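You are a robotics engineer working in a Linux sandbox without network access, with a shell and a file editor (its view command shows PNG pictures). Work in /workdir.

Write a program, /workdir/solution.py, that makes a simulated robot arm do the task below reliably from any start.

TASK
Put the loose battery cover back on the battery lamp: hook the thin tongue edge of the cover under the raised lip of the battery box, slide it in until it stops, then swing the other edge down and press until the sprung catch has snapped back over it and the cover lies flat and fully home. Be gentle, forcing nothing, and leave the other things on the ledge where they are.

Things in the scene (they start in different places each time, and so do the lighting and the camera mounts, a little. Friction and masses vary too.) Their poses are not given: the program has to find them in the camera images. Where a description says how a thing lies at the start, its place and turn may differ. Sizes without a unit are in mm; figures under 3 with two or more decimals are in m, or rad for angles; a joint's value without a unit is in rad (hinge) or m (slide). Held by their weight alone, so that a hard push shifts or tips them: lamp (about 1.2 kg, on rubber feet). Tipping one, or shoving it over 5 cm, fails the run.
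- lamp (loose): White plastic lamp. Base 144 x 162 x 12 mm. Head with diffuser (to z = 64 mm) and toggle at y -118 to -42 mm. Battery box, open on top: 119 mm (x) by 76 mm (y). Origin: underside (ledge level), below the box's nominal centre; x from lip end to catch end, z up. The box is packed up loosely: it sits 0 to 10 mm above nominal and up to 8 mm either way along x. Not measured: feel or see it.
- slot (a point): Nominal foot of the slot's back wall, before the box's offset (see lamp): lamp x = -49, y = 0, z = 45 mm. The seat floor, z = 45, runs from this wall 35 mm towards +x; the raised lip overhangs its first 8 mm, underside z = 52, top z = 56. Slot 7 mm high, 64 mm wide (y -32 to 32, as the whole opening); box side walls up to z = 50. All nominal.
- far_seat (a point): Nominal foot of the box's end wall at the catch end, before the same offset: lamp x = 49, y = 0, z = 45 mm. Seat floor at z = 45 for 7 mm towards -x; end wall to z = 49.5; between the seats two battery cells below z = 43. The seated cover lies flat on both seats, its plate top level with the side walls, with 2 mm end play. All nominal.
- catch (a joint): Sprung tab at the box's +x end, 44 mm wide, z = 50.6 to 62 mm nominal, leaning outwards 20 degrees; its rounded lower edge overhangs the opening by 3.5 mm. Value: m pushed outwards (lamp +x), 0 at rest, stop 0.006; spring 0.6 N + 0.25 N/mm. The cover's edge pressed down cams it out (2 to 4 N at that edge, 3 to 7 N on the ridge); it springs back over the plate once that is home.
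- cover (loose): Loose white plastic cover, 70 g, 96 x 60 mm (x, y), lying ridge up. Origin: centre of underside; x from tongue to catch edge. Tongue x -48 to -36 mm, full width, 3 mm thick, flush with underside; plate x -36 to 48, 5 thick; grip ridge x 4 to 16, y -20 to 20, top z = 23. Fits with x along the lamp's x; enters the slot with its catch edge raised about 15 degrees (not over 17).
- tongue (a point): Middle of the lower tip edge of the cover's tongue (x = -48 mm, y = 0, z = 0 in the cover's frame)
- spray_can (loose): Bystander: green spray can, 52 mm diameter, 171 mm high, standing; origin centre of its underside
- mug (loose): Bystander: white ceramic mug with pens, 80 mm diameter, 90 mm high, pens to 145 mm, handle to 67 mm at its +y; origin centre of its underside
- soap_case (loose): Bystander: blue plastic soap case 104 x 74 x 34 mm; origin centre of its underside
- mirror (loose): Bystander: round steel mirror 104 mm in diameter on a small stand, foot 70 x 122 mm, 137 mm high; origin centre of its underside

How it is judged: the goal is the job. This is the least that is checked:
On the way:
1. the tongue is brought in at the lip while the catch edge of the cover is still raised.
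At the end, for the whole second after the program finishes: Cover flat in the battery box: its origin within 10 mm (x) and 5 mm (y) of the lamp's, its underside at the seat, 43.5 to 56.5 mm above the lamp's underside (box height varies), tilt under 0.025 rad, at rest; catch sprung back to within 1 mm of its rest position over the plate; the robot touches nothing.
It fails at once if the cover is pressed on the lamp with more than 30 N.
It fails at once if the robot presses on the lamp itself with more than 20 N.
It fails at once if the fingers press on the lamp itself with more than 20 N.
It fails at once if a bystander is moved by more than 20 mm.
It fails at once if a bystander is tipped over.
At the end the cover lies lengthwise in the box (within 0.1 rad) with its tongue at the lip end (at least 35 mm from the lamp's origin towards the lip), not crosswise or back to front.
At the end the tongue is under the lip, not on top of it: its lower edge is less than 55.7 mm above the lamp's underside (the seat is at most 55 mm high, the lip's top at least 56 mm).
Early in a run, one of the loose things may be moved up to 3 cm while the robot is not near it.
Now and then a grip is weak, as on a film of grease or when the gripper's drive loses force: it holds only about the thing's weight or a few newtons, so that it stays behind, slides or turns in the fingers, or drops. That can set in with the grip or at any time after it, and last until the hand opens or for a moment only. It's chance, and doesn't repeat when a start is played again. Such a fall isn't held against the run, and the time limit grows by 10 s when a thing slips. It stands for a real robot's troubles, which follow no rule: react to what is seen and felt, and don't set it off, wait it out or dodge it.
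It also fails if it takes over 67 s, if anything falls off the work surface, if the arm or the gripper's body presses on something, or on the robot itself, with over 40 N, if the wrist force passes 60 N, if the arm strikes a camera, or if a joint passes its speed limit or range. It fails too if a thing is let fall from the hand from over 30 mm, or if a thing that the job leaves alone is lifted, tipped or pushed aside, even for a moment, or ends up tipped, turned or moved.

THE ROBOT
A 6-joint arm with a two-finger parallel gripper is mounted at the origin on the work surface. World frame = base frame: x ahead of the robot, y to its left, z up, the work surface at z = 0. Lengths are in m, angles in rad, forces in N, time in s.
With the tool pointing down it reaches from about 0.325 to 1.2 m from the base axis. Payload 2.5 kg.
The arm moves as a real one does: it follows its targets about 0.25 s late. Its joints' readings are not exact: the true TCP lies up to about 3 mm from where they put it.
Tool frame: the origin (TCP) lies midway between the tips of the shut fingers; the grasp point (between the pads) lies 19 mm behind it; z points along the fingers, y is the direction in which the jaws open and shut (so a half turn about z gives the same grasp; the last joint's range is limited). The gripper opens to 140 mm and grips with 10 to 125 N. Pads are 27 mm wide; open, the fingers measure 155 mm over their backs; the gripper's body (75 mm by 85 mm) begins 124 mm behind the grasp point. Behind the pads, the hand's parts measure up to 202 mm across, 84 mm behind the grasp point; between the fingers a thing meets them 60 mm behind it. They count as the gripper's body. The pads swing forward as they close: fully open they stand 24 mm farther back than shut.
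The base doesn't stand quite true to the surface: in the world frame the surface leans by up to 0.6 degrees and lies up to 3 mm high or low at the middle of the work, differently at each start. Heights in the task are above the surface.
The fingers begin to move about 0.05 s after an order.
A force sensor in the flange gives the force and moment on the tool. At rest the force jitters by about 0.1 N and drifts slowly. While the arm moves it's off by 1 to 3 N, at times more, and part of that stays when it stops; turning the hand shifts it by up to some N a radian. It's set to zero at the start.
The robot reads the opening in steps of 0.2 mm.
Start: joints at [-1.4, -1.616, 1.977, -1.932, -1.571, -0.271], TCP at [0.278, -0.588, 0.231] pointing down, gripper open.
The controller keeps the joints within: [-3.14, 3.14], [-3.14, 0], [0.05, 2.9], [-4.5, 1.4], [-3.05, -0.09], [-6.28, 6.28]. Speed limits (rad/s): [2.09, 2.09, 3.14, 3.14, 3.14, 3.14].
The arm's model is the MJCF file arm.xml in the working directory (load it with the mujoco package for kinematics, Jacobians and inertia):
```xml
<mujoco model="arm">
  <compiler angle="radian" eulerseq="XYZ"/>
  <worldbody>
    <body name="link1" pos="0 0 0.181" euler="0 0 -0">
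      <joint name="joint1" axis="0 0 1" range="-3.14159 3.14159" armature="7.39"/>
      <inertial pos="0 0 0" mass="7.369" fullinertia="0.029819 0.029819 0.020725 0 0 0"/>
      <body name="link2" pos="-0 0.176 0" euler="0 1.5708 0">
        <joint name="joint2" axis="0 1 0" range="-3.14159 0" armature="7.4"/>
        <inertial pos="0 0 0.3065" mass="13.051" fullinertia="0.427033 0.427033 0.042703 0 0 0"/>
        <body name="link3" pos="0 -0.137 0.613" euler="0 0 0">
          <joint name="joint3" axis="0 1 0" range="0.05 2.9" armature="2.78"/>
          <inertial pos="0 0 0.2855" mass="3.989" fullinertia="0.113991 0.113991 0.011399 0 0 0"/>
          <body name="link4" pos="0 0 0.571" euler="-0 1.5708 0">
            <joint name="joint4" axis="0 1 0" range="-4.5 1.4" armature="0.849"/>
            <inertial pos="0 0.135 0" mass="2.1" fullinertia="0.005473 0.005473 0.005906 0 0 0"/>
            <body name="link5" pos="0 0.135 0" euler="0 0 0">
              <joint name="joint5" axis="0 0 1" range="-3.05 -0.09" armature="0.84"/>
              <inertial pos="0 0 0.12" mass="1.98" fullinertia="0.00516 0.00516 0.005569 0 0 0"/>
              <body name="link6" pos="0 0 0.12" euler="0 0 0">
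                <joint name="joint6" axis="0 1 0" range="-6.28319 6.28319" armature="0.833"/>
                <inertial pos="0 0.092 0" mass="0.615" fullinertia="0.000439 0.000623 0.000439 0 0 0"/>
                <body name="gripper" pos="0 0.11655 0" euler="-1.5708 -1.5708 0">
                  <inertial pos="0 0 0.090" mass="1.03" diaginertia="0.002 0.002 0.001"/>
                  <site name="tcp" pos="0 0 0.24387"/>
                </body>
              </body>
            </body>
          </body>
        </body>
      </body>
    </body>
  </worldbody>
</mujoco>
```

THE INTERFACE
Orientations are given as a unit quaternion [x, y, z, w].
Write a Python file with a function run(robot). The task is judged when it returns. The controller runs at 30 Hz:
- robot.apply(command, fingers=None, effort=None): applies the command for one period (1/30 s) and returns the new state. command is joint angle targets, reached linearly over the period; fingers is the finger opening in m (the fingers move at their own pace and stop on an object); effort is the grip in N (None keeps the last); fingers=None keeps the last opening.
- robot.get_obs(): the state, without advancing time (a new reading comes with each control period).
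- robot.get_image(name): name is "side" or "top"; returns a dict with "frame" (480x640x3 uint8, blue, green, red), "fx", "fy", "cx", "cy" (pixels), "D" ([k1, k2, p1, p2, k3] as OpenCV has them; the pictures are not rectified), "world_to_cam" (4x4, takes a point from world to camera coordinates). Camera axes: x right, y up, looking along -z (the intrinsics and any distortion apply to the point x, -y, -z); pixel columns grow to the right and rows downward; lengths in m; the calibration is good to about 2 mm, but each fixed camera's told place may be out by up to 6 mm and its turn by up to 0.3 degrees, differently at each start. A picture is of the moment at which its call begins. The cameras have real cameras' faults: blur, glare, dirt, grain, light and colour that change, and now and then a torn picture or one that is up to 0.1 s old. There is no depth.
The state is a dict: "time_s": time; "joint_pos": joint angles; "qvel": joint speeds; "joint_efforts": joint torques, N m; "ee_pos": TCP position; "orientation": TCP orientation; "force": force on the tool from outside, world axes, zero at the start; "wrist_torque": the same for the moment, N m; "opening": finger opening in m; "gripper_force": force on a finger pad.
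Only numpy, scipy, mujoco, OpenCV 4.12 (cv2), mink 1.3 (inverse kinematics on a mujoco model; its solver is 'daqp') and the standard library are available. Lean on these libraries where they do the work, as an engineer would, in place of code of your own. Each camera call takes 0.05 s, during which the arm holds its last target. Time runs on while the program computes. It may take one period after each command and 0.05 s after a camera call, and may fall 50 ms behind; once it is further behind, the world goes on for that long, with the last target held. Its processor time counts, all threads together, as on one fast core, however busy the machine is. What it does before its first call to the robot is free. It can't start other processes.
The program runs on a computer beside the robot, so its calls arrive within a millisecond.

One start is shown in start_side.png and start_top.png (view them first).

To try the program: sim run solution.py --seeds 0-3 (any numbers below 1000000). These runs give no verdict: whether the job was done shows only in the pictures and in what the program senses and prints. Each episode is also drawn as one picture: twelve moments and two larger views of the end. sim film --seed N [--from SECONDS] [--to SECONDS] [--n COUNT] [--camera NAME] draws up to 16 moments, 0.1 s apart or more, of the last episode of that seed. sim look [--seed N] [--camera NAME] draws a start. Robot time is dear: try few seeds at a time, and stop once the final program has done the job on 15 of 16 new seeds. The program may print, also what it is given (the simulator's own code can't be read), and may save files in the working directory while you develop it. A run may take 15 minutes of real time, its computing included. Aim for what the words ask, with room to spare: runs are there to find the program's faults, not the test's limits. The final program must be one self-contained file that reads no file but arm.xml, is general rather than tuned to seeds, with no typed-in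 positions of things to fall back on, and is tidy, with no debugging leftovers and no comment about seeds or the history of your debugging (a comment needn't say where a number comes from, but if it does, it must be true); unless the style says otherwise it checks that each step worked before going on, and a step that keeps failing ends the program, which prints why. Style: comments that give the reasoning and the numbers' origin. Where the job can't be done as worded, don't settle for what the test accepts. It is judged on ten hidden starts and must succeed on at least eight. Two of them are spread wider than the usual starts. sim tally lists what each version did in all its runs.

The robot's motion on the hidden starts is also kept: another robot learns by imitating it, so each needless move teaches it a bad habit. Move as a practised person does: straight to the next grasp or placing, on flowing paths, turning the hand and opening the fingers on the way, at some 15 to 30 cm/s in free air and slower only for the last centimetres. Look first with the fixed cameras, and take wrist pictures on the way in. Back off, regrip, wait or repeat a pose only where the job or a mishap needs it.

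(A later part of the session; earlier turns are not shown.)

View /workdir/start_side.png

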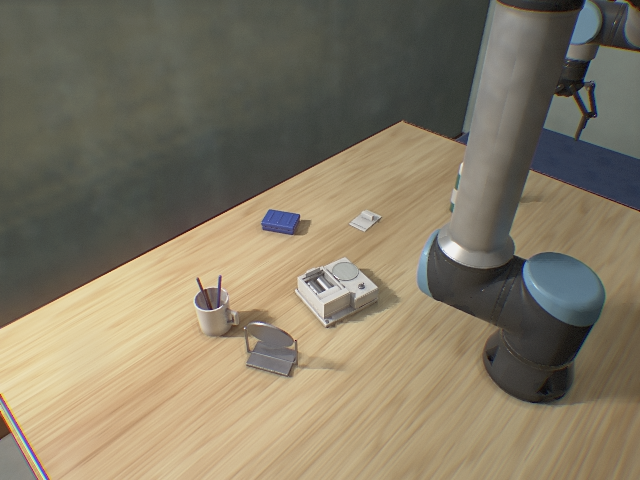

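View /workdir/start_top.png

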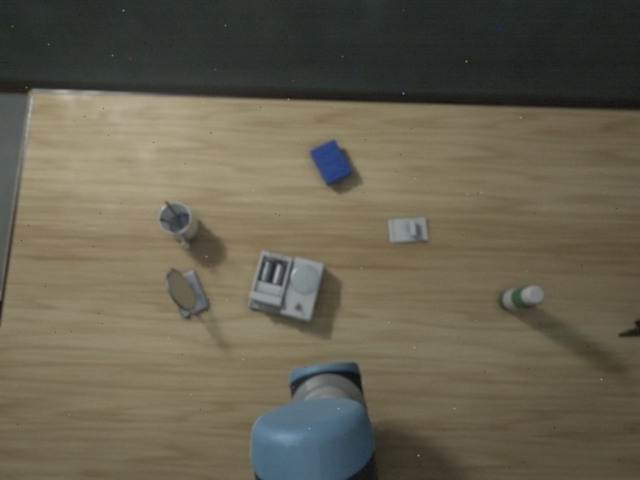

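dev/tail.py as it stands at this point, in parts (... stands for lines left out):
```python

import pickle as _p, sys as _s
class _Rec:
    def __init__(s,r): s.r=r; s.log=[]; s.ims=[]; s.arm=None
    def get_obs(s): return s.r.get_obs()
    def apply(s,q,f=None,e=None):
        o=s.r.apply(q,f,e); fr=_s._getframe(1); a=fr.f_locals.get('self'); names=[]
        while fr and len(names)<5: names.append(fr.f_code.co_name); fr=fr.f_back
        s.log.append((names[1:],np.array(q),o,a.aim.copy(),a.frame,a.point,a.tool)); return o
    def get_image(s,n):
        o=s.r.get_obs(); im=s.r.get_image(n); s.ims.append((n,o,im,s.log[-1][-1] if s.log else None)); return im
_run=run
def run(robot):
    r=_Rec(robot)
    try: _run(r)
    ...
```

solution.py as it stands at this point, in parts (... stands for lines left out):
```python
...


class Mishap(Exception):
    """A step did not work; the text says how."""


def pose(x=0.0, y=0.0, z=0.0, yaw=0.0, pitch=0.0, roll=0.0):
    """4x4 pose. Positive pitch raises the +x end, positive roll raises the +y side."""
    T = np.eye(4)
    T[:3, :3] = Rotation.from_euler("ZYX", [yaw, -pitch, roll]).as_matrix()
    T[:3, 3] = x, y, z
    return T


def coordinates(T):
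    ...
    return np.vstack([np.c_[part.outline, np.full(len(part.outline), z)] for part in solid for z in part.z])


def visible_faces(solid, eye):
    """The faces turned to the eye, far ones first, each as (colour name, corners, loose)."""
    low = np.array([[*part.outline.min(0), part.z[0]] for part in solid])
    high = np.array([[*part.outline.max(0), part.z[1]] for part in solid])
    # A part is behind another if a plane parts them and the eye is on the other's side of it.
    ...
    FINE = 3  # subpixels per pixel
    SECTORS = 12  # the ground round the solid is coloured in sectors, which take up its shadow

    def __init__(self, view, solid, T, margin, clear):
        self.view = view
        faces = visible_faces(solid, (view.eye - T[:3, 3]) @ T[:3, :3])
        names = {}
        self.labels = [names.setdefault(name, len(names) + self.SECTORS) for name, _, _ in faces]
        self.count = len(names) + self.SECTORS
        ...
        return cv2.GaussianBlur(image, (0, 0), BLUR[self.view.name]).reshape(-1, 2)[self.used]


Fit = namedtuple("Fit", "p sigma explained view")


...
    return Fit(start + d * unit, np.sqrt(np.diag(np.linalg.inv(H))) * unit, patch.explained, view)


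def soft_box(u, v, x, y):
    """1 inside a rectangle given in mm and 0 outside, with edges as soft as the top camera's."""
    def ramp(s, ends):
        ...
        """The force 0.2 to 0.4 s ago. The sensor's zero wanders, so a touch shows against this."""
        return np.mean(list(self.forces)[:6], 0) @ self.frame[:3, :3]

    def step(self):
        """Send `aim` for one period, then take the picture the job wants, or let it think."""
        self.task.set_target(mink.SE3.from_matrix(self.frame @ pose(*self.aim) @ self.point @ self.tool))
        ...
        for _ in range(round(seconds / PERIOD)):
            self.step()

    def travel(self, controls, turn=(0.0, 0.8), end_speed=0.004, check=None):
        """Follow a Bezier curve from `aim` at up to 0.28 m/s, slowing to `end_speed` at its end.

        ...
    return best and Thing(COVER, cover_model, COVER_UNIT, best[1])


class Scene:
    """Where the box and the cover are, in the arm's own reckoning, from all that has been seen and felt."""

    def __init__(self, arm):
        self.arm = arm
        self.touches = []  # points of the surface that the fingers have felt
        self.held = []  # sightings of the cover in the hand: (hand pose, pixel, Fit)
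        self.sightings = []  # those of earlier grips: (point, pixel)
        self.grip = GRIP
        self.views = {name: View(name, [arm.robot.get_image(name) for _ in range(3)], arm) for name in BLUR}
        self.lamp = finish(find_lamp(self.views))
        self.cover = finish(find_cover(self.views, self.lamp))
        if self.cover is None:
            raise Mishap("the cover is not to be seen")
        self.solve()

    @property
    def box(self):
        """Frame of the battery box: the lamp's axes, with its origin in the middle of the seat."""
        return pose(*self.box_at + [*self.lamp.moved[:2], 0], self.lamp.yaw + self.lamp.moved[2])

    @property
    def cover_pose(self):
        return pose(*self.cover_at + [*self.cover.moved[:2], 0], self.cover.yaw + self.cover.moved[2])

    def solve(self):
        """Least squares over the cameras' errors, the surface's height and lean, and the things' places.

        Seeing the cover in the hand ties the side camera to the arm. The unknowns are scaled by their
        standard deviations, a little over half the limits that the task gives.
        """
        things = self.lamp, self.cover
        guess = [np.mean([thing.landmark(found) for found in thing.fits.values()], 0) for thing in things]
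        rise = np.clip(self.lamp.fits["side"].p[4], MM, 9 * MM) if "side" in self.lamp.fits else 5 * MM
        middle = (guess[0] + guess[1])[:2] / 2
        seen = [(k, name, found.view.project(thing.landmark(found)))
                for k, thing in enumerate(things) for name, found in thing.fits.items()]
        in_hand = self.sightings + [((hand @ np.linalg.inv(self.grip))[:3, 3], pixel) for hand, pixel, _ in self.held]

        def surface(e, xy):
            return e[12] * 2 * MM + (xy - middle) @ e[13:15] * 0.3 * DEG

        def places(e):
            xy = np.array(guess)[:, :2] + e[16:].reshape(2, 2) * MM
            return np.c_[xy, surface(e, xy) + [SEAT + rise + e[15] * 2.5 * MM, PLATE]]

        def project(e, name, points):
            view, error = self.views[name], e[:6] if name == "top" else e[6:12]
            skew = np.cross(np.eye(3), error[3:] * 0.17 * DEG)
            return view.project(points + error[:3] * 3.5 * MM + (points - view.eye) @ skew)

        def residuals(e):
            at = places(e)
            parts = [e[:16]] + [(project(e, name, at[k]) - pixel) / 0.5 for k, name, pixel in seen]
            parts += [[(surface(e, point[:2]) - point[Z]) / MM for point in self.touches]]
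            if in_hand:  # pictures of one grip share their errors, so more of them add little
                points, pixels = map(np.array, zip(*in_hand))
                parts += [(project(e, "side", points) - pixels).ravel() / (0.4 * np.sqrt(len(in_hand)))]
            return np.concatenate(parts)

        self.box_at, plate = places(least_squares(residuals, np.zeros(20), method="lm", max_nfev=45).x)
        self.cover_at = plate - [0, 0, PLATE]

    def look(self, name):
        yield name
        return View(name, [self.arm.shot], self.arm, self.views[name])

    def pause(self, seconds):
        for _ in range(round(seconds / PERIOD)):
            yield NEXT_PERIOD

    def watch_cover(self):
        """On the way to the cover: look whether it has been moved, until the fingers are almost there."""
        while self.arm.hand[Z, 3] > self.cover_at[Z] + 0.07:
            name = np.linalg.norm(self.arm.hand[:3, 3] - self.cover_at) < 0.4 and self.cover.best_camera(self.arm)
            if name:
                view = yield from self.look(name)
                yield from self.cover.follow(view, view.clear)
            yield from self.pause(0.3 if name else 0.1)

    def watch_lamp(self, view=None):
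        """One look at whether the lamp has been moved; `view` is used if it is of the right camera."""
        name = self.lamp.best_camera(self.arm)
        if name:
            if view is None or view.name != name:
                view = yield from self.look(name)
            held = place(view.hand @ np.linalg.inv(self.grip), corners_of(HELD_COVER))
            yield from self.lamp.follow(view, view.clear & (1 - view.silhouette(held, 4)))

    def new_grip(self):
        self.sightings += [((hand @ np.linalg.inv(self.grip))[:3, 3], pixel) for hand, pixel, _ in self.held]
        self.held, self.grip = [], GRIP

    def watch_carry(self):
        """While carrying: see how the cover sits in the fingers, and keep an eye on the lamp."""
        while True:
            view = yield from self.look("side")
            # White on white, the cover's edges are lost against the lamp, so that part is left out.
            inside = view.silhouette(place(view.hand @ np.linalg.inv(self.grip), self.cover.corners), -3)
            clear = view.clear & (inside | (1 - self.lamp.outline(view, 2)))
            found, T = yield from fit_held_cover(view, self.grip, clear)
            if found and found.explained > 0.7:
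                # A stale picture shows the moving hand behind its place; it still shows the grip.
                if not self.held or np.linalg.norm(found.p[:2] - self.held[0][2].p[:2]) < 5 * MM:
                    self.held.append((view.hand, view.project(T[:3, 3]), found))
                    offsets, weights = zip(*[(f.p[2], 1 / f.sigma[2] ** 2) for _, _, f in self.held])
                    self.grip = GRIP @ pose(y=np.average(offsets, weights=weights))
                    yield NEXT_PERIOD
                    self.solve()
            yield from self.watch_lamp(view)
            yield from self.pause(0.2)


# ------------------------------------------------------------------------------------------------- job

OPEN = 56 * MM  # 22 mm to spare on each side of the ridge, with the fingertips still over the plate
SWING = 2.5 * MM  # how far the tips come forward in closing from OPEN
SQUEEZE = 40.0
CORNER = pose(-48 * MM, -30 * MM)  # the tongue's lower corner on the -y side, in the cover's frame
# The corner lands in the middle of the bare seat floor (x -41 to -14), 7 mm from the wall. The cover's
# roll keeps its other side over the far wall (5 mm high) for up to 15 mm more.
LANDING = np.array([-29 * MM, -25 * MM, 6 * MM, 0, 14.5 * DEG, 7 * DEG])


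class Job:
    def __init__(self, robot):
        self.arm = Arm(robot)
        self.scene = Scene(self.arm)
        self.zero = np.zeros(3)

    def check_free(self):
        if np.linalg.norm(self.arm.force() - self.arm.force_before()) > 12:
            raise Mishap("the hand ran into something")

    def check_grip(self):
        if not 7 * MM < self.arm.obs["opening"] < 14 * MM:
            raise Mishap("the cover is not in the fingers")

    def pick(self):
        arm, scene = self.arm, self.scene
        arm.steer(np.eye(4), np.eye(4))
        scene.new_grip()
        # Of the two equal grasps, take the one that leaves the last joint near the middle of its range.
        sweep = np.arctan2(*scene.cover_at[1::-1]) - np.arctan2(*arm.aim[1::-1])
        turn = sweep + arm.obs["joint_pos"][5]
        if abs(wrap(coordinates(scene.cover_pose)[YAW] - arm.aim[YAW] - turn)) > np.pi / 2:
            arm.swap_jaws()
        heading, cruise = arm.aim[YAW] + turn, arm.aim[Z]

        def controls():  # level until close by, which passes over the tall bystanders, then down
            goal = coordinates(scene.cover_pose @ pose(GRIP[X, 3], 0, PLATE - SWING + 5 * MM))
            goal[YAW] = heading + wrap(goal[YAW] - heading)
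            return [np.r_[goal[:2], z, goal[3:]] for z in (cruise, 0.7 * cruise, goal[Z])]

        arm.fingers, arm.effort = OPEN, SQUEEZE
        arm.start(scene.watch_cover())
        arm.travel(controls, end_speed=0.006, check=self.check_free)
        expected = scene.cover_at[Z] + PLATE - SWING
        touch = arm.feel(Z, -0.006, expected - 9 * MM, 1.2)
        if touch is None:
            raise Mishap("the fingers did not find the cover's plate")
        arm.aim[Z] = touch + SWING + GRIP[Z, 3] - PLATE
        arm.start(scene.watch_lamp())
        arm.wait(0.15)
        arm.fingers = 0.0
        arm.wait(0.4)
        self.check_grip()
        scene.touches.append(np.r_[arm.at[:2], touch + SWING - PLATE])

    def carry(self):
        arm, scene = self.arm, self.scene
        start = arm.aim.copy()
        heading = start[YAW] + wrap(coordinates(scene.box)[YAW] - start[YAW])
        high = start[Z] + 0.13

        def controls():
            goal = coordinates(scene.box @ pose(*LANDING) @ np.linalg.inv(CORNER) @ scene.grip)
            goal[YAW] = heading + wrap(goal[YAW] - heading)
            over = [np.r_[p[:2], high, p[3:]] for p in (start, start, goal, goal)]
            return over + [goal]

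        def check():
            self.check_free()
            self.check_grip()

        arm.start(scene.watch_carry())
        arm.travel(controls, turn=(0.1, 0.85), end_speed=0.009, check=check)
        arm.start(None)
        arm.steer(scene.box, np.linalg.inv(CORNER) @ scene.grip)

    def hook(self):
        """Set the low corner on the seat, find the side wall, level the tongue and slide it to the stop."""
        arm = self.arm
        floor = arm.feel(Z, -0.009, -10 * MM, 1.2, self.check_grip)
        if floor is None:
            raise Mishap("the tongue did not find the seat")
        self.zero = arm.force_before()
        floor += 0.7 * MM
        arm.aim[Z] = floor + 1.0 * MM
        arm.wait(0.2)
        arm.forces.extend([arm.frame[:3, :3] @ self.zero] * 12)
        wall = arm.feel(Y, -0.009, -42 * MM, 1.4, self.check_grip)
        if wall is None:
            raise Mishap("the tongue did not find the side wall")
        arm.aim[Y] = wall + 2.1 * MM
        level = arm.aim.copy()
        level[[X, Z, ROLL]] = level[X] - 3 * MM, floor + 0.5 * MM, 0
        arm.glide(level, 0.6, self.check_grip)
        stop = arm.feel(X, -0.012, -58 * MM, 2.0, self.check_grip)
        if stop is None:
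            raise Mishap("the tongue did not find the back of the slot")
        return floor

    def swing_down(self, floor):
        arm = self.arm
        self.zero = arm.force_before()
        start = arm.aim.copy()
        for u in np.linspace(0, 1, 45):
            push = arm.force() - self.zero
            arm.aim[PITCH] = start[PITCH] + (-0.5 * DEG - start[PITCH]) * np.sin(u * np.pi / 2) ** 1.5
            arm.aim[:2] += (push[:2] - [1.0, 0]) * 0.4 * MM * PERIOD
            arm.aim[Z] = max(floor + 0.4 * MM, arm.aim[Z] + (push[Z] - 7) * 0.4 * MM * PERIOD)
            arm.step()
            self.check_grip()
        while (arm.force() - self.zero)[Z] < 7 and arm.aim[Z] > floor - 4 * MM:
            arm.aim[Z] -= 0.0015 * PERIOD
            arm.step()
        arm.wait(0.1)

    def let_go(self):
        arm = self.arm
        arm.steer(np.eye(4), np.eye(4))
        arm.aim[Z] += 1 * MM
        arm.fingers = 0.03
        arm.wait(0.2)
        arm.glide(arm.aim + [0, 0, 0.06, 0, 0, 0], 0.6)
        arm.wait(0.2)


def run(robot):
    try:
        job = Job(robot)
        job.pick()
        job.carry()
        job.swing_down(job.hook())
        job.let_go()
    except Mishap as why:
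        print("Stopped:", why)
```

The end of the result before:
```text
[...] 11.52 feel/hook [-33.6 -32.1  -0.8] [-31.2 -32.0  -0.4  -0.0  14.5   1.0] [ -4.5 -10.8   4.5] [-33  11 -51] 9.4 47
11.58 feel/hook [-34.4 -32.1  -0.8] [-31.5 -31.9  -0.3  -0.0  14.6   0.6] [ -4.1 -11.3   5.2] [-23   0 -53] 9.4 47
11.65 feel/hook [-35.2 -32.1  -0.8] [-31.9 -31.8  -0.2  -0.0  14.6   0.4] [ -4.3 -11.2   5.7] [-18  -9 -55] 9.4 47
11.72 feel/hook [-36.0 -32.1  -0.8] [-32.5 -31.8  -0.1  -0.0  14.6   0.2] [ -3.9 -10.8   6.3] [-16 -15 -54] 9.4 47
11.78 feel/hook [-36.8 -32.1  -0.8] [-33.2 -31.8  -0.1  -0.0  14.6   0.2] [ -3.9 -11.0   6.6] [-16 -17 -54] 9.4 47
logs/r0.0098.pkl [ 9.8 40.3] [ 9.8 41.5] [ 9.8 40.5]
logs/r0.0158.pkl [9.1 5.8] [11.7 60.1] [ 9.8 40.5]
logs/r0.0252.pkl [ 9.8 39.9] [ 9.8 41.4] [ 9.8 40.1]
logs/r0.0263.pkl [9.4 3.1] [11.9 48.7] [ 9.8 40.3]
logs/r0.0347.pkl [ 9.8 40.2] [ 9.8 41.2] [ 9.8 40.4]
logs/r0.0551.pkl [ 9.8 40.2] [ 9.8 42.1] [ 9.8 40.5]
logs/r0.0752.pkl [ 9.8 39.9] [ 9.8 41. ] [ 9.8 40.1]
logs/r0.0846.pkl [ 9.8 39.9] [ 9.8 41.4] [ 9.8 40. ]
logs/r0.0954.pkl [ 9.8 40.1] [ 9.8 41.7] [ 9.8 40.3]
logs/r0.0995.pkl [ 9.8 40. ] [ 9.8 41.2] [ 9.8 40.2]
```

```bash
cd /workdir; python - <<'E'
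s=open('dev/p1.py').read()
# fit over several patches, and a cover lying on the lamp
a=s.index('Fit = namedtuple'); b=s.index('def soft_box')
s=s[:a]+'''def refine(patches, start, unit, spread, strides):
    """Adjust parameters until the drawings match the pictures: (parameters, their standard deviations).

    `patches` pairs each Patch with its model. Gauss-Newton, coarse to fine. A `unit` of each parameter
    moves the drawing by about a millimetre, and `spread` says how many units the start may be out.
    Returns None if too little is in view.
    """
    unit, prior = np.asarray(unit), np.diag(1 / np.asarray(spread, float) ** 2)
    d = np.zeros(len(unit))
    for stride in strides:
        H, pull = prior, -prior @ d
        for patch, model in patches:
            yield
            if not patch.colour(patch.draw(*model(start + d * unit))):
                return None
            slopes = []
            for step in np.eye(len(unit)) * stride:
                yield
                ahead, back = (patch.paint(patch.draw(*model(start + (d + s) * unit))) for s in (step, -step))
                slopes.append((ahead - back) / (2 * stride))
            J = np.stack(slopes, -1).reshape(len(patch.used), -1)
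            J = (J - patch.share @ patch.solve(J)).reshape(-1, len(unit))  # what recolouring can't imitate
            W = J.T * np.repeat(patch.weight, 2) / (10 * patch.noise)  # some ten neighbouring pixels err together
            H, pull = H + W @ J, pull + W @ patch.rest.ravel()
        # Playing down misfits shortens the steps while the drawing is far off, so those are stretched.
        d = d + np.linalg.solve(H, pull) * (1.5 if stride > 1 else 1)
    return start + d * unit, np.sqrt(np.diag(np.linalg.inv(H))) * unit


Fit = namedtuple("Fit", "p sigma explained view")  # `explained` is the share of the picture's variance


def fit(view, solid, model, start, unit, spread, clear=None, strides=(4, 4, 3, 2, 1.5, 1, 1)):
    """Fit one solid in one picture; None if it is hidden."""
    T = model(start)[0]
    patch = Patch(view, visible_faces(solid, T, view.eye), T, 5 + 2 * strides[0], view.clear if clear is None else clear)
    result = yield from refine([(patch, model)], start, unit, spread, strides)
    return result and Fit(*result, patch.explained, view)


'''+s[b:]
s=s.replace('''def visible_faces(solid, eye):
    """The faces turned to the eye, far ones first, each as (colour name, corners, loose)."""
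''','''def visible_faces(solid, T, eye):
    """The faces that a solid at T turns to the eye, far ones first, each as (colour name, corners, loose)."""
    eye = (eye - T[:3, 3]) @ T[:3, :3]
''')
s=s.replace('''    def __init__(self, view, solid, T, margin, clear):
        self.view = view
        faces = visible_faces(solid, (view.eye - T[:3, 3]) @ T[:3, :3])
''','''    def __init__(self, view, faces, T, margin, clear):
        self.view = view
''')
open('dev/p1.py','w').write(s)

s=open('dev/p2.py').read()
a=s.index('    def travel(')
s=s[:a]+'''    def travel(self, controls, turn=(0.0, 0.8), end_speed=0.005, until=None):
        """Follow a Bezier curve from `aim` at up to 0.28 m/s, slowing to `end_speed` at its end.

        controls() gives the curve's further control points, the last of them the goal. It is asked again
        each period, so the goal can follow what the cameras see. The hand turns during the part of the
        curve given by `turn`. Once until() is true the arm brakes. Returns whether it got to the end.
        """
        start = self.aim.copy()
        points = eased = np.array(controls())
        u = np.linspace(0, 1, 81)[:, None]
        blend = np.clip((u - turn[0]) / (turn[1] - turn[0]), 0, 1)
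        blend = blend * blend * (3 - 2 * blend)
        done, speed, braking = 0.0, 0.0, False
        while True:
            dt, latest = self.dt, np.array(controls())
            eased = eased + (latest - eased) * 0.35  # two stages, so that a new goal is taken up smoothly
            points = points + (eased - points) * 0.35
            curve = np.vstack([start, points])[:, None, :3]
            while len(curve) > 1:
                curve = curve[:-1] + (curve[1:] - curve[:-1]) * u
            path = np.c_[curve[0], start[3:] + (points[-1, 3:] - start[3:]) * blend]
            # A radian counts as 0.14 m, which keeps the turn under 2 rad/s (the wrist's limit is 3.14).
            steps = np.linalg.norm(np.diff(path, axis=0) * [1, 1, 1, 0.14, 0.14, 0.14], axis=1)
            length = np.r_[0, np.cumsum(steps + 1e-9)]
            gone = np.interp(done, u[:, 0], length)
            left = length[-1] - gone
            # The arm lags by 0.25 s, so it can keep to a slowing-down that is no sharper than that.
            speed = min(speed + (-1.2 if braking else 0.7) * dt, 0.28, end_speed + min(left / 0.25, np.sqrt(left)))
            if speed <= 0:
                return False
            done = np.interp(gone + speed * dt, length, u[:, 0])
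            self.aim = np.array([np.interp(done, u[:, 0], column) for column in path.T])
            self.step()
            # In free air the force reading is off by up to some 5 N, and by less when the arm is slow.
            if np.linalg.norm(self.force() - self.force_before()) > (12 if speed > 0.08 else 6):
                self.aim = self.at
                raise Bump("the hand ran into something")
            braking = braking or bool(until and until())
            if done == 1 and np.abs(latest - points)[-1, :3].max() < MM:
                return not braking

    def glide(self, goal, seconds, each=None):
        """A short, smooth, straight move; each() is called every period."""
        start = self.aim.copy()
        for u in np.linspace(0, 1, round(seconds / PERIOD) + 1)[1:]:
            self.aim = start + (goal - start) * u * u * (3 - 2 * u)
            self.step()
            if each:
                each()

    def feel(self, axis, speed, limit, threshold, each=None):
        """Creep down a coordinate until something pushes back by `threshold` N (upwards, for the roll).

        Returns where that happened, with the target drawn back to there, or None at `limit`.
        """
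        while self.at[axis] > limit:
            self.aim[axis] -= speed * self.dt
            self.step()
            if each:
                each()
            if (self.force() - self.force_before())[Z if axis == ROLL else axis] > threshold:
                self.aim[axis] = self.at[axis]
                return self.aim[axis]
        self.aim[axis] = limit
        return None
'''
open('dev/p2.py','w').write(s)
s=open('dev/p1.py').read()
s=s.replace('''    """A step did not work; the text says how."""
''','''    """A step did not work; the text says how."""


class Bump(Mishap):
    """A move through free air met something."""


class Lost(Mishap):
    """The cover is not in the fingers, or not where they were to take it."""
''')
open('dev/p1.py','w').write(s)

s=open('dev/p3.py').read()
a=s.index('class Scene:')
s=s[:a]+'''def resting_pose(lamp_parts, x, y, yaw):
    """How a cover laid on the lamp at (x, y, yaw) comes to rest: on the hull of what lies under it."""
    u, v = (a.ravel() for a in np.meshgrid(np.linspace(-48, 48, 25) * MM, np.linspace(-30, 30, 16) * MM))
    under = place(pose(x, y, 0, yaw), np.c_[u, v, 0 * u])[:, None, :2]
    low, high = lamp_parts.min(1), lamp_parts.max(1)
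    heights = (((under > low[:, :2]) & (under < high[:, :2])).all(2) * high[:, Z]).max(1)
    planes = ConvexHull(np.vstack([np.c_[u, v, heights], [0, 0, -1]])).equations
    planes = planes[planes[:, Z] > 0.3]
    a, b, c, d = planes[np.argmin(-planes[:, 3] / planes[:, Z])]
    return np.array([x, y, -d / c, yaw, np.arctan(-a / c), np.arctan(-b / c)])


def find_cover_on_lamp(views, lamp, guess):
    """The pose, in the lamp's frame, of a cover that fell on or against the lamp near `guess`, or None.

    White on white it has no outline to search for, so lamp and cover are drawn together: first in many
    resting poses with fixed colours, and then the likeliest are fitted in both cameras at once.
    """
    patches = []
    for name, first in lamp.fits.items():
        view = views[name]
        T, shift = lamp_model(np.r_[first.p[:3] + lamp.moved, first.p[3:]])
        faces = [(n, shift(c) if loose else c, False) for n, c, loose in visible_faces(LAMP, T, view.eye)]
        lying = visible_faces(COVER, T @ pose(*guess), view.eye)
        patch = Patch(view, faces + [(n, place(pose(*guess), c), True) for n, c, _ in lying], T, 20, view.clear)

        def model(p, T=T):
            change = pose(*p) @ np.linalg.inv(pose(*guess))
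            return T, lambda c: place(change, c)

        if not patch.colour(patch.draw(*model(guess - [0, 0, 0.5, 0, 0, 0])), everywhere=True):
            return None
        patches.append((patch, model))
    return None


'''.split('def resting_pose')[0]+'''class Scene:
    """Where the box and the cover are, in the arm's own reckoning, from all that has been seen and felt."""

    def __init__(self, arm):
        self.arm = arm
        self.touches = []  # points of the surface that the fingers have felt
        self.held = []  # pictures of the cover in the present grip: (Fit, pixel of the cover's origin)
        self.earlier = []  # sightings from earlier grips: (the cover's origin, its pixel)
        self.grip = GRIP
        self.views = {}
        self.views = self.look_well()
        self.lamp = finish(find_lamp(self.views))
        self.cover = finish(find_cover(self.views, self.lamp))
        if self.cover is None:
            raise Mishap("the cover is not to be seen")
        self.solve()

    @property
    def box(self):
        """Frame of the battery box: the lamp's axes, with its origin in the middle of the seat."""
        return pose(*self.box_at + [*self.lamp.moved[:2], 0], self.lamp.yaw + self.lamp.moved[2])

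    @property
    def cover_pose(self):
        return pose(*self.cover_at + [*self.cover.moved[:2], 0], self.cover.yaw + self.cover.moved[2])

    @property
    def sightings(self):
        """Of the held cover. A stale picture shows the moving hand behind its place, and is left out."""
        if not self.held:
            return self.earlier
        errors = np.array([found.p[:2] for found, _ in self.held])
        usual = np.median(errors, 0) if len(errors) > 2 else errors[0]
        return self.earlier + [((found.view.hand @ np.linalg.inv(self.grip))[:3, 3], pixel)
                               for found, pixel in self.held if np.linalg.norm(found.p[:2] - usual) < 5 * MM]

    @property
    def slid(self):
        """Whether the last two pictures show the cover sunk or turned in the fingers, well beyond noise."""
        return len(self.held) > 1 and all(found.p[3] > 6 * MM or abs(found.p[4]) > 7 * DEG
                                          for found, _ in self.held[-2:])

    def solve(self):
        """Least squares over the cameras' errors, the surface's height and lean, and the things' places.

        Seeing the cover in the hand ties the side camera to the arm. The unknowns are scaled by their
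        standard deviations, taken as a little over half the limits that the task gives.
        """
        things = self.lamp, self.cover
        guess = np.array([np.mean([t.landmark(found)[:2] for found in t.fits.values()], 0) for t in things])
        rise = np.clip(self.lamp.fits["side"].p[4], MM, 9 * MM) if "side" in self.lamp.fits else 5 * MM
        seen = [(k, name, found.view.project(thing.landmark(found)))
                for k, thing in enumerate(things) for name, found in thing.fits.items()]
        in_hand = [np.array(column) for column in zip(*self.sightings)]

        def surface(e, xy):
            return e[12] * 2 * MM + (xy - guess.mean(0)) @ e[13:15] * 0.3 * DEG

        def places(e):
            xy = guess + e[16:].reshape(2, 2) * MM
            return np.c_[xy, surface(e, xy) + [SEAT + rise + e[15] * 2.5 * MM, PLATE]]

        def project(e, name, points):
            view, error = self.views[name], e[:6] if name == "top" else e[6:12]
            skew = np.cross(np.eye(3), error[3:] * 0.17 * DEG)
            return view.project(points + error[:3] * 3.5 * MM + (points - view.eye) @ skew)

        def residuals(e):
            at = places(e)
            parts = [e[:16]] + [(project(e, name, at[k]) - pixel) / 0.5 for k, name, pixel in seen]
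            parts += [[(surface(e, point[:2]) - point[Z]) / MM for point in self.touches]]
            if in_hand:  # these pictures share most of their errors, so together they count as one
                points, pixels = in_hand
                parts += [(project(e, "side", points) - pixels).ravel() / (0.4 * np.sqrt(len(points)))]
            return np.concatenate(parts)

        self.box_at, plate = places(least_squares(residuals, np.zeros(20), max_nfev=4).x)
        self.cover_at = plate - [0, 0, PLATE]

    def look_well(self):
        """Both cameras, with the arm at rest."""
        return {name: View(name, [self.arm.robot.get_image(name) for _ in range(3)], self.arm, self.views.get(name))
                for name in BLUR}

    def look(self, name):
        yield name
        return View(name, [self.arm.shot], self.arm, self.views[name])

    def watch_cover(self):
        """On the way to the cover: look whether it has been moved, until the fingers are almost there."""
        while self.arm.hand[Z, 3] > self.cover_at[Z] + 0.07:
            name = np.linalg.norm(self.arm.hand[:3, 3] - self.cover_at) < 0.4 and self.cover.best_camera(self.arm)
            if name:
                view = yield from self.look(name)
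                yield from self.cover.follow(view, view.clear)
            yield from [NEXT_PERIOD] * (9 if name else 3)

    def watch_lamp(self, view=None):
        """One look at whether the lamp has been moved; `view` is used if it is of the right camera."""
        name = self.lamp.best_camera(self.arm)
        if name:
            if view is None or view.name != name:
                view = yield from self.look(name)
            held = place(view.hand @ np.linalg.inv(self.grip), corners_of(HELD_COVER))
            yield from self.lamp.follow(view, view.clear & (1 - view.silhouette(held, 4)))

    def new_grip(self):
        self.earlier, self.held, self.grip = self.sightings, [], GRIP

    def watch_carry(self):
        """While carrying: see how the cover sits in the fingers, and keep an eye on the lamp."""
        while True:
            view = yield from self.look("side")
            # White on white, the cover's edges are lost against the lamp, so that part is left out.
            inside = view.silhouette(place(view.hand @ np.linalg.inv(self.grip), self.cover.corners), -3)
            clear = view.clear & (inside | (1 - self.lamp.outline(view, 2)))
            found, T = yield from fit_held_cover(view, self.grip, clear)
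            if found: print('   held %.1f' % self.arm.obs['time_s'], np.round(found.p / [MM, MM, MM, MM, DEG], 1), round(float(found.explained), 2))  #DBG2
            if found and found.explained > 0.6:
                self.held.append((found, view.project(T[:3, 3])))
                offsets, weights = zip(*[(f.p[2], 1 / f.sigma[2] ** 2) for f, _ in self.held])
                self.grip = GRIP @ pose(y=np.average(offsets, weights=weights))
                yield NEXT_PERIOD
                self.solve()
            yield from self.watch_lamp(view)
            yield from [NEXT_PERIOD] * 6

    def find_again(self, last_seen):
        """Look for a lost cover around where it was last. Returns its pose if it lies on the lamp."""
        views = self.look_well()
        near = np.hypot(GRID_X - last_seen[X, 3], GRID_Y - last_seen[Y, 3]) < 0.15
        cover = finish(find_cover(views, self.lamp, near))
        if cover is None:
            raise Mishap("the cover was lost and can't be found")
        self.cover = cover
        self.solve()


# ------------------------------------------------------------------------------------------------- job

OPEN = 56 * MM  # 22 mm to spare on each side of the ridge, with the fingertips still over the plate
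AJAR = 28 * MM  # enough to let go of the ridge
SQUEEZE = 40.0  # N; far more than the 70 g need, so that the ridge does not turn when the tongue touches
CORNER = pose(-48 * MM, -30 * MM)  # the tongue's lower corner on the -y side, in the cover's frame
# Where that corner waits, in the box's frame: over the middle of the bare seat floor (x -41 to -14) and
# 7 mm from the wall. The pitch clears the catch and still fits the slot. The roll keeps the cover's other
# side above the far wall (5 mm high) even if the corner is 15 mm further from the near one.
LANDING = np.array([-29 * MM, -25 * MM, 5 * MM, 0, 14.5 * DEG, 7 * DEG])
CENTRED = -30 * MM  # the corner's y when the cover has 2 mm on each side
GIVE = 0.4 * MM  # how far arm and grip yield per N at the tongue, roughly, as felt in trials
TRIES = 4


def tip_setback(opening):
    """How far the fingertips stand behind the TCP: a parabola through the 24 mm given for fully open
    would make it 3.8 mm at OPEN; the mean of many touches on the surface was nearer to this."""
    return 2.5 * MM * (opening / OPEN) ** 2


class Job:
    def __init__(self, robot):
        self.arm = Arm(robot)
        self.scene = Scene(self.arm)
        self.home = None  # where the hand took the cover from the surface
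        self.zero = np.zeros(3)  # the force reading just before the cover touches the lamp
        self.floor = self.wall = None  # the corner's z on the seat and its y at the side wall, once felt

    @property
    def empty(self):
        return self.arm.obs["opening"] < 5 * MM  # the 12 mm ridge reads about 10, as the pads give

    @property
    def weak(self):
        return self.arm.obs["gripper_force"] < SQUEEZE / 2

    @property
    def push(self):
        """What the lamp does to the cover, in the box's axes."""
        return self.arm.force() - self.zero

    def check_gentle(self):
        if self.empty:
            raise Lost("the cover fell out of the fingers")
        if np.linalg.norm(self.push) > 14:  # twice what the catch needs, half of what is allowed
            raise Mishap("the cover met hard resistance")

    def check_firm(self):
        self.check_gentle()
        if self.weak:
            raise Mishap("the grip went weak")

    # Picking up

    def reach(self, cover_pose, cruise):
        """Bring the open fingers astride the ridge, 5 mm over the plate. cover_pose() may change on the way."""
        arm = self.arm
        arm.steer(np.eye(4), np.eye(4))
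        # Of the two equal grasps, take the one that leaves the last joint near the middle of its range.
        cover = coordinates(cover_pose())
        turn = np.arctan2(cover[Y], cover[X]) - np.arctan2(arm.aim[Y], arm.aim[X]) + arm.obs["joint_pos"][5]
        if abs(wrap(cover[YAW] - arm.aim[YAW] - turn)) > np.pi / 2:
            arm.swap_jaws()
        heading = arm.aim[YAW] + turn

        def controls():  # nearly level until close by, which passes over the tall bystanders, then down
            over = [coordinates(cover_pose() @ pose(GRIP[X, 3], 0, PLATE - tip_setback(OPEN) + z))
                    for z in (0.7 * (cruise - cover[Z]), 5 * MM)]
            for point in over:
                point[YAW] = heading + wrap(point[YAW] - heading)
            return [np.r_[over[0][:2], cruise, over[0][3:]], *over]

        arm.fingers, arm.effort = OPEN, SQUEEZE
        arm.travel(controls)

    def grasp(self, reach):
        """Feel down for the plate, at most `reach`, and close on the ridge. Returns the point touched."""
        arm = self.arm
        arm.steer(arm.frame @ pose(*arm.aim) @ arm.point, np.eye(4))
        setback = tip_setback(arm.fingers)
        touch = arm.feel(Z, 0.005, -reach, 1.2)  # fingertips are stiff: even this speed peaks at some 10 N
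        print('   touch', touch and round(touch / MM, 1))  #DBG
        if touch is None:
            raise Lost("the fingers did not find the cover's plate")
        arm.aim[Z] = touch + setback + GRIP[Z, 3] - PLATE
        arm.wait(0.15)
        for _ in range(TRIES):
            arm.fingers = 0.0
            arm.wait(0.35)
            if not 5 * MM < arm.obs["opening"] < 14 * MM:
                raise Lost("the fingers did not close on the ridge")
            if not self.weak:
                return place(arm.frame, [0, 0, touch + setback])
            print("The grip is weak: closing the hand afresh.")
            arm.fingers = AJAR
            arm.wait(0.25)
        raise Mishap("the grip stays weak")

    def pick(self):
        arm, scene = self.arm, self.scene
        scene.new_grip()
        arm.start(scene.watch_cover())
        self.reach(lambda: scene.cover_pose, arm.hand[Z, 3])
        scene.touches.append(self.grasp(15 * MM) - [0, 0, PLATE])
        arm.steer(np.eye(4), np.eye(4))
        self.home = arm.aim.copy()

    # Carrying

    def carry(self):
        """Take the cover to the landing, turning and tilting it on the way. If the grip fails before the
        lamp is near, put the cover back and return False; later than that, the box is the nearer rest."""
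        arm, scene = self.arm, self.scene
        arm.steer(np.eye(4), np.eye(4))
        start = arm.aim.copy()
        heading = start[YAW] + wrap(coordinates(scene.box)[YAW] - start[YAW])
        high = scene.box_at[Z] + 0.075  # the tilted tongue then clears the toggle and the lip by 2 cm

        def controls():
            landing = pose(z=12 * MM * scene.slid) @ pose(*LANDING)
            goal = coordinates(scene.box @ landing @ np.linalg.inv(CORNER) @ scene.grip)
            goal[YAW] = heading + wrap(goal[YAW] - heading)
            return [np.r_[p[:2], high, p[3:]] for p in (start, start, goal, goal)] + [goal]

        def trouble():
            if self.empty and not lost:
                lost.append(arm.hand @ np.linalg.inv(scene.grip))
            early = np.linalg.norm(arm.aim[:2] - self.home[:2]) < 0.8 * np.linalg.norm(arm.aim[:2] - scene.box_at[:2])
            return self.empty or (early and (self.weak or scene.slid))

        lost = []
        arm.start(scene.watch_carry())
        try:
            arrived = arm.travel(controls, turn=(0.1, 0.85), end_speed=0.009, until=trouble)
        except Bump:  # a cover that has sunk in the fingers lands early; anything else ends the job
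            if np.linalg.norm(arm.aim[:2] - controls()[-1][:2]) > 8 * MM:
                raise
            arm.aim[Z] += 5 * MM
            arm.wait(0.5)
            arrived = True
        arm.start(None)
        if lost:
            raise Lost("the cover fell out of the fingers", *lost)
        if not arrived:
            self.put_back()
        return arrived

    def put_back(self):
        print("The grip is failing: setting the cover down to take it afresh.")
        arm = self.arm
        over = self.home + [0, 0, (16 if self.scene.slid else 4) * MM, 0, 0, 0]
        level = np.r_[over[:2], max(over[Z], arm.aim[Z]), over[3:]]
        if not arm.travel(lambda: [level, level, over], until=lambda: self.empty):
            raise Lost("the cover fell out of the fingers")
        arm.feel(Z, 0.006, self.home[Z] - 0.5 * MM, 1.2)
        arm.aim[Z] += 2 * MM
        arm.fingers = AJAR
        arm.wait(0.4)
        self.scene.new_grip()
        self.grasp(22 * MM)

    # Fitting

    def land(self):
        """Lower the tongue's corner on to the seat, and hover a millimetre above it."""
        arm = self.arm
        self.zero = arm.force_before()
        touch = arm.feel(Z, 0.009, -10 * MM, 1.2, self.check_gentle)
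        print('   floor', touch and round(touch / MM, 1))  #DBG
        if touch is None:
            raise Mishap("the tongue did not find the seat")
        self.zero, self.floor, self.wall = arm.force_before(), touch + 1.7 * GIVE, None
        self.check_firm()
        if self.scene.slid:
            raise Mishap("the cover has shifted in the fingers")
        arm.aim[Z] = self.floor + 1 * MM
        arm.wait(0.2)

    def square_up(self):
        """Find the side wall, step 2 mm back from it, and roll the tongue level between the walls."""
        arm = self.arm
        arm.expect(self.zero)
        touch = arm.feel(Y, 0.009, -41 * MM, 1.4, self.check_firm)
        print('   wall', touch and round(touch / MM, 1))  #DBG
        if touch is None:
            self.wall = -32 * MM  # most likely the cover is at the wall and the fingers have slid on
            raise Mishap("the tongue did not find the side wall")
        self.wall = touch  # the grip's give and the lean of the cover's side about cancel
        arm.aim[Y] = self.wall + 2 * MM
        arm.expect(self.zero)
        touch = arm.feel(ROLL, 10 * DEG, -8 * DEG, 1.4, self.check_firm)
        print('   level', touch and round(touch / DEG, 1))  #DBG
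        # The far corner, 60 mm away, has then gone down the millimetre of the hover and the grip's give.
        if touch is None or touch > 1.5 * DEG:
            raise Mishap("the tongue does not lie level between the walls")
        arm.aim[ROLL] = touch + (1 * MM + 1.7 * GIVE) / (60 * MM)
        arm.glide(arm.aim + np.array([-3, 0, -0.5, 0, 0, 0]) * MM, 0.25, self.check_gentle)

    def slide_in(self):
        """Slide the tongue under the lip until it stops. From here on the box guides the cover, so even a
        weak grip will do."""
        arm = self.arm

        def ride_lightly():
            self.check_gentle()
            arm.aim[Z] += max(self.push[Z] - 2, 0) * GIVE * 2 * PERIOD

        stop = arm.feel(X, 0.014, -59 * MM, 2.2, ride_lightly)
        print('   stop', stop and round(stop / MM, 1))  #DBG
        if stop is None or stop > -42 * MM:
            raise Mishap("the tongue did not slide to the back of the slot")

    def swing_down(self):
        """Pivot about the tongue and press until the cover lies on both seats."""
        arm = self.arm
        self.zero[:2] = arm.force_before()[:2]
        pitch, hover = arm.aim[PITCH], arm.aim[Z]
        for u in np.linspace(0, 1, 45):
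            # Half a degree past level makes up for the surface's lean, so the catch edge gets its share.
            arm.aim[PITCH] = pitch + (-0.5 * DEG - pitch) * np.sin(u * np.pi / 2) ** 1.5
            # Give way sideways, keep 1 N against the back of the slot, and rise if the load passes 7 N.
            arm.aim[:3] += (self.push - [1, 0, 7]) * GIVE * PERIOD
            arm.aim[Z] = max(arm.aim[Z], hover)
            arm.step()
            self.check_gentle()
        # The catch needs up to 7 N on the ridge; with the arm's lag the press ends at about 10 N.
        while self.push[Z] < 7:
            if arm.aim[Z] < self.floor - 5 * MM:
                raise Mishap("the cover found no seat")
            arm.aim[Z] -= 0.0015 * PERIOD
            arm.step()
        arm.wait(0.1)
        # Left on a wall (4.5 or 5 mm high), the cover would hold the ridge 2.5 mm or more too high.
        proud = place(pose(*arm.at), [58 * MM, 30 * MM, 0])[Z] - self.floor - 30 * MM * np.sin(arm.at[ROLL])
        print('   home', round(proud / MM, 1), np.round(self.push, 1))  #DBG
        if proud > 1.5 * MM:
            raise Mishap("the cover stands proud")

    def back_out(self):
        """Raise the catch edge and draw the tongue out. False if the catch holds on: the cover is home."""
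        arm = self.arm
        arm.aim[Z] = arm.at[Z] + 0.5 * MM
        while arm.aim[PITCH] < LANDING[PITCH]:
            arm.aim[PITCH] += (4 if arm.aim[PITCH] < 3 * DEG else 15) * DEG * PERIOD
            arm.step()
            if self.push[Z] < -3 and arm.at[PITCH] < 3 * DEG:
                arm.aim[PITCH] = 0
                arm.wait(0.4)
                return False
        arm.glide(np.r_[LANDING[X], arm.aim[Y:]], 0.7)
        return True

    def regrip_in_box(self):
        """Let the cover settle, its tongue on the seat and its underside on the catch, and take it afresh.

        The catch, 17 mm high and 80 mm on, holds it at 12 degrees. Until it has been brought between the
        walls it also leans on the far one, at 5 degrees.
        """
        arm, scene = self.arm, self.scene
        y, roll = (arm.aim[Y], 5 * DEG) if self.wall is None else (self.wall + 1 * MM, 0)
        floor = arm.at[Z] if self.floor is None else self.floor
        arm.fingers = AJAR
        arm.wait(0.15)
        arm.glide(np.array([arm.aim[X], y, floor + 2 * MM, 0, 12.5 * DEG, roll]), 0.45)
        box, point = arm.frame, arm.point
        self.grasp(22 * MM)
        scene.held = []
        arm.steer(box, point)
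        arm.glide(np.r_[LANDING[:2], arm.aim[Z] + 3 * MM, LANDING[3:]], 0.6)
        arm.wait(0.2)

    def fit_cover(self):
        self.arm.steer(self.scene.box, np.linalg.inv(CORNER) @ self.scene.grip)
        self.floor = self.wall = None
        for attempt in range(1, TRIES + 1):
            try:
                self.land()
                self.square_up()
                self.slide_in()
                self.swing_down()
                return
            except Mishap as why:
                if isinstance(why, Lost):
                    raise
                self.arm.aim[:3] = self.arm.at[:3]
                if self.arm.aim[X] < LANDING[X] - 4 * MM and not self.back_out():
                    return
                if attempt == TRIES:
                    raise
                print(f"Trying again: {why}.")
                self.regrip_in_box()

    def withdraw(self, height):
        """Open the fingers and lift them clear."""
        arm = self.arm
        arm.steer(np.eye(4), np.eye(4))
        arm.aim[Z] += 1 * MM
        arm.fingers = max(AJAR, arm.fingers)
        arm.wait(0.15)
        goal = np.r_[arm.aim[:2], max(height, arm.aim[Z]), arm.aim[YAW], 0, 0]
        arm.glide(goal, 0.3 + 5 * (goal[Z] - arm.aim[Z]))
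        arm.wait(0.3)

    def run(self):
        for attempt in range(1, TRIES + 1):
            try:
                self.pick()
                if not any(self.carry() for _ in range(TRIES)):
                    raise Mishap("the grip keeps failing")
                self.fit_cover()
                self.withdraw(self.arm.hand[Z, 3] + 0.06)
                return
            except Lost as why:
                if attempt == TRIES:
                    raise
                print(f"Looking for the cover again: {why.args[0]}.")
                last_seen = why.args[1] if len(why.args) > 1 else self.arm.hand
                self.withdraw(0.13)
                self.scene.find_again(last_seen)


def run(robot):
    try:
        Job(robot).run()
        print("The cover is home.")
    except Mishap as why:
        print(f"Stopped: {why.args[0]}.")
'''
open('dev/p3.py','w').write(s)
s=open('dev/p2.py').read()
s=s.replace('''    def step(self):''','''    def expect(self, force):
        """Take this as the force of the recent past, so that the last touch does not colour the next."""
        self.forces.extend([self.frame[:3, :3] @ force] * self.forces.maxlen)

    def step(self):''')
open('dev/p2.py','w').write(s)
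s=open('dev/tail.py').read()
s=s.replace('''        o=s.r.apply(q,f,e);''','''        fr=_s._getframe(1); st=[]
        while fr: st.append(fr.f_code.co_name); fr=fr.f_back
        t=s.r.get_obs()['time_s']; fake=False
        if s.fault:
            kind,where,delay=s.fault
            if s.t0 is None and where in st: s.t0=t
            if s.t0 is not None and t>s.t0+delay:
                if kind=='weak':
                    if f and f>.015: s.fault=None
                    else: e=10
                if kind=='drop':
                    if t<s.t0+delay+.3: f=.022; fake=True
                    else: s.fault=None
        o=s.r.apply(q,f,e)
        if fake: o=dict(o,opening=.0098 if t<s.t0+delay+.15 else 0.,gripper_force=7. if t<s.t0+delay+.15 else 0.)
        0;''').replace("s.arm=None","s.fault=None; s.t0=None")
s=s.replace("im=s.r.get_image(n);","im=s.r.get_image(n)\n        if not s.ims: s.fault=FAULTS.get('%.4f'%im['world_to_cam'][0,3]); s.fault and print('FAULT',s.fault)\n        0;")
open('dev/tail.py','w').write(s)
E
cat > dev/mk.sh <<'E'
cd /workdir; cat dev/p1.py dev/p2.py dev/p3.py > dev/lib.py; (grep -v '#DBG2' dev/lib.py; echo "FAULTS={$1}"; cat dev/tail.py) > dev/try.py; grep -v '#DBG' dev/lib.py > solution.py
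E
sh dev/mk.sh "'0.0954':('weak','carry',0.6),'0.0551':('weak','carry',1.6),'0.0158':('weak','square_up',0.9),'0.0995':('drop','carry',0.9)"; sim run dev/try.py --seeds 2-6 | grep -v drawn
```

```text
seed 2: ran (18.33 s, 0.32 s of it while the program computed)
  peaks (forces smoothed over 0.04 s; joint_speed as a share of its limit): {'wrist_N': 9.57, 'joint_speed': 0.31}
  printed:
    FAULT ('weak', 'carry', 0.6)
       cover [635. -95. 120.] 0.87 [-0.02, 0.27] [0.95, 0.96]
       touch -6.3
       follow side [-10   4] [ 9.8 27.   0. ] 0.83 0.83
       follow side [-10   4] [ 9.7 27.1  0.1] 0.82 0.83
       follow side [-10   4] [ 9.8 27.1 -0. ] 0.82 0.83
       floor 0.4
       wall -34.0
       level -1.0
       stop -53.7
       home 0.1 [-1.6 -0.8  9.1]
    The cover is home.
    log 0.0954
seed 3: ran (17.95 s, 0.28 s of it while the program computed)
  peaks (forces smoothed over 0.04 s; joint_speed as a share of its limit): {'wrist_N': 10.98, 'joint_speed': 0.38}
  printed:
    FAULT ('weak', 'carry', 1.6)
       cover [595.  85.  12.] 0.89 [0.42, 0.02] [0.95, 0.95]
       touch -6.9
       floor -2.1
       wall -32.4
       level -1.6
       stop -49.6
       home 0.3 [-1.9  2.   9.8]
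    The cover is home.
    log 0.0551
seed 4: ran (16.46 s, 0.31 s of it while the program computed)
  peaks (forces smoothed over 0.04 s; joint_speed as a share of its limit): {'wrist_N': 9.06, 'joint_speed': 0.47}
  printed:
    FAULT ('weak', 'square_up', 0.9)
       cover [ 645. -160.   48.] 0.86 [0.33, -0.1] [0.93, 0.92]
       touch -1.8
       floor -0.0
       wall -32.4
       level -1.6
       stop -50.0
       home 0.3 [-0.8 -0.8  9. ]
    The cover is home.
    log 0.0158
seed 5: ran (24.82 s, 0.37 s of it while the program computed)
  peaks (forces smoothed over 0.04 s; joint_speed as a share of its limit): {'wrist_N': 11.52, 'joint_speed': 0.6}
  printed:
    FAULT ('drop', 'carry', 0.9)
       cover [570. 190.  36.] 0.88 [-0.08, 0.29] [0.94, 0.92]
       follow side [-1 -6] [ 18.8 -13.7  -0. ] 0.92 0.92
       follow side [-1 -6] [ 18.8 -13.7   0. ] 0.91 0.92
       follow side [-1 -6] [ 18.8 -13.7  -0.1] 0.91 0.92
       follow side [-1 -6] [ 18.8 -13.8  -0.1] 0.91 0.92
       touch -5.2
    The grip is failing: setting the cover down to take it afresh.
    Looking for the cover again: the cover fell out of the fingers.
       cover [580.  80.  72.] 0.82 [-0.13, 0.2] [0.94]
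       touch -5.6
       floor -4.3
       wall -34.5
       level -0.6
       stop -46.8
       home -0.1 [0.4 1.5 9.2]
    The cover is home.
    log 0.0995
seed 6: ran (17.94 s, 0.29 s of it while the program computed)
  peaks (forces smoothed over 0.04 s; joint_speed as a share of its limit): {'wrist_N': 12.22, 'joint_speed': 0.64}
  printed:
       cover [ 580. -140.  156.] 0.91 [0.22, -0.04] [0.93, 0.98]
       touch -2.6
       floor -0.0
       wall -33.6
       level -1.3
       stop -50.0
       home -0.3 [-2.6 -0.8  8.8]
    The cover is home.
    log 0.0263
5 run
```

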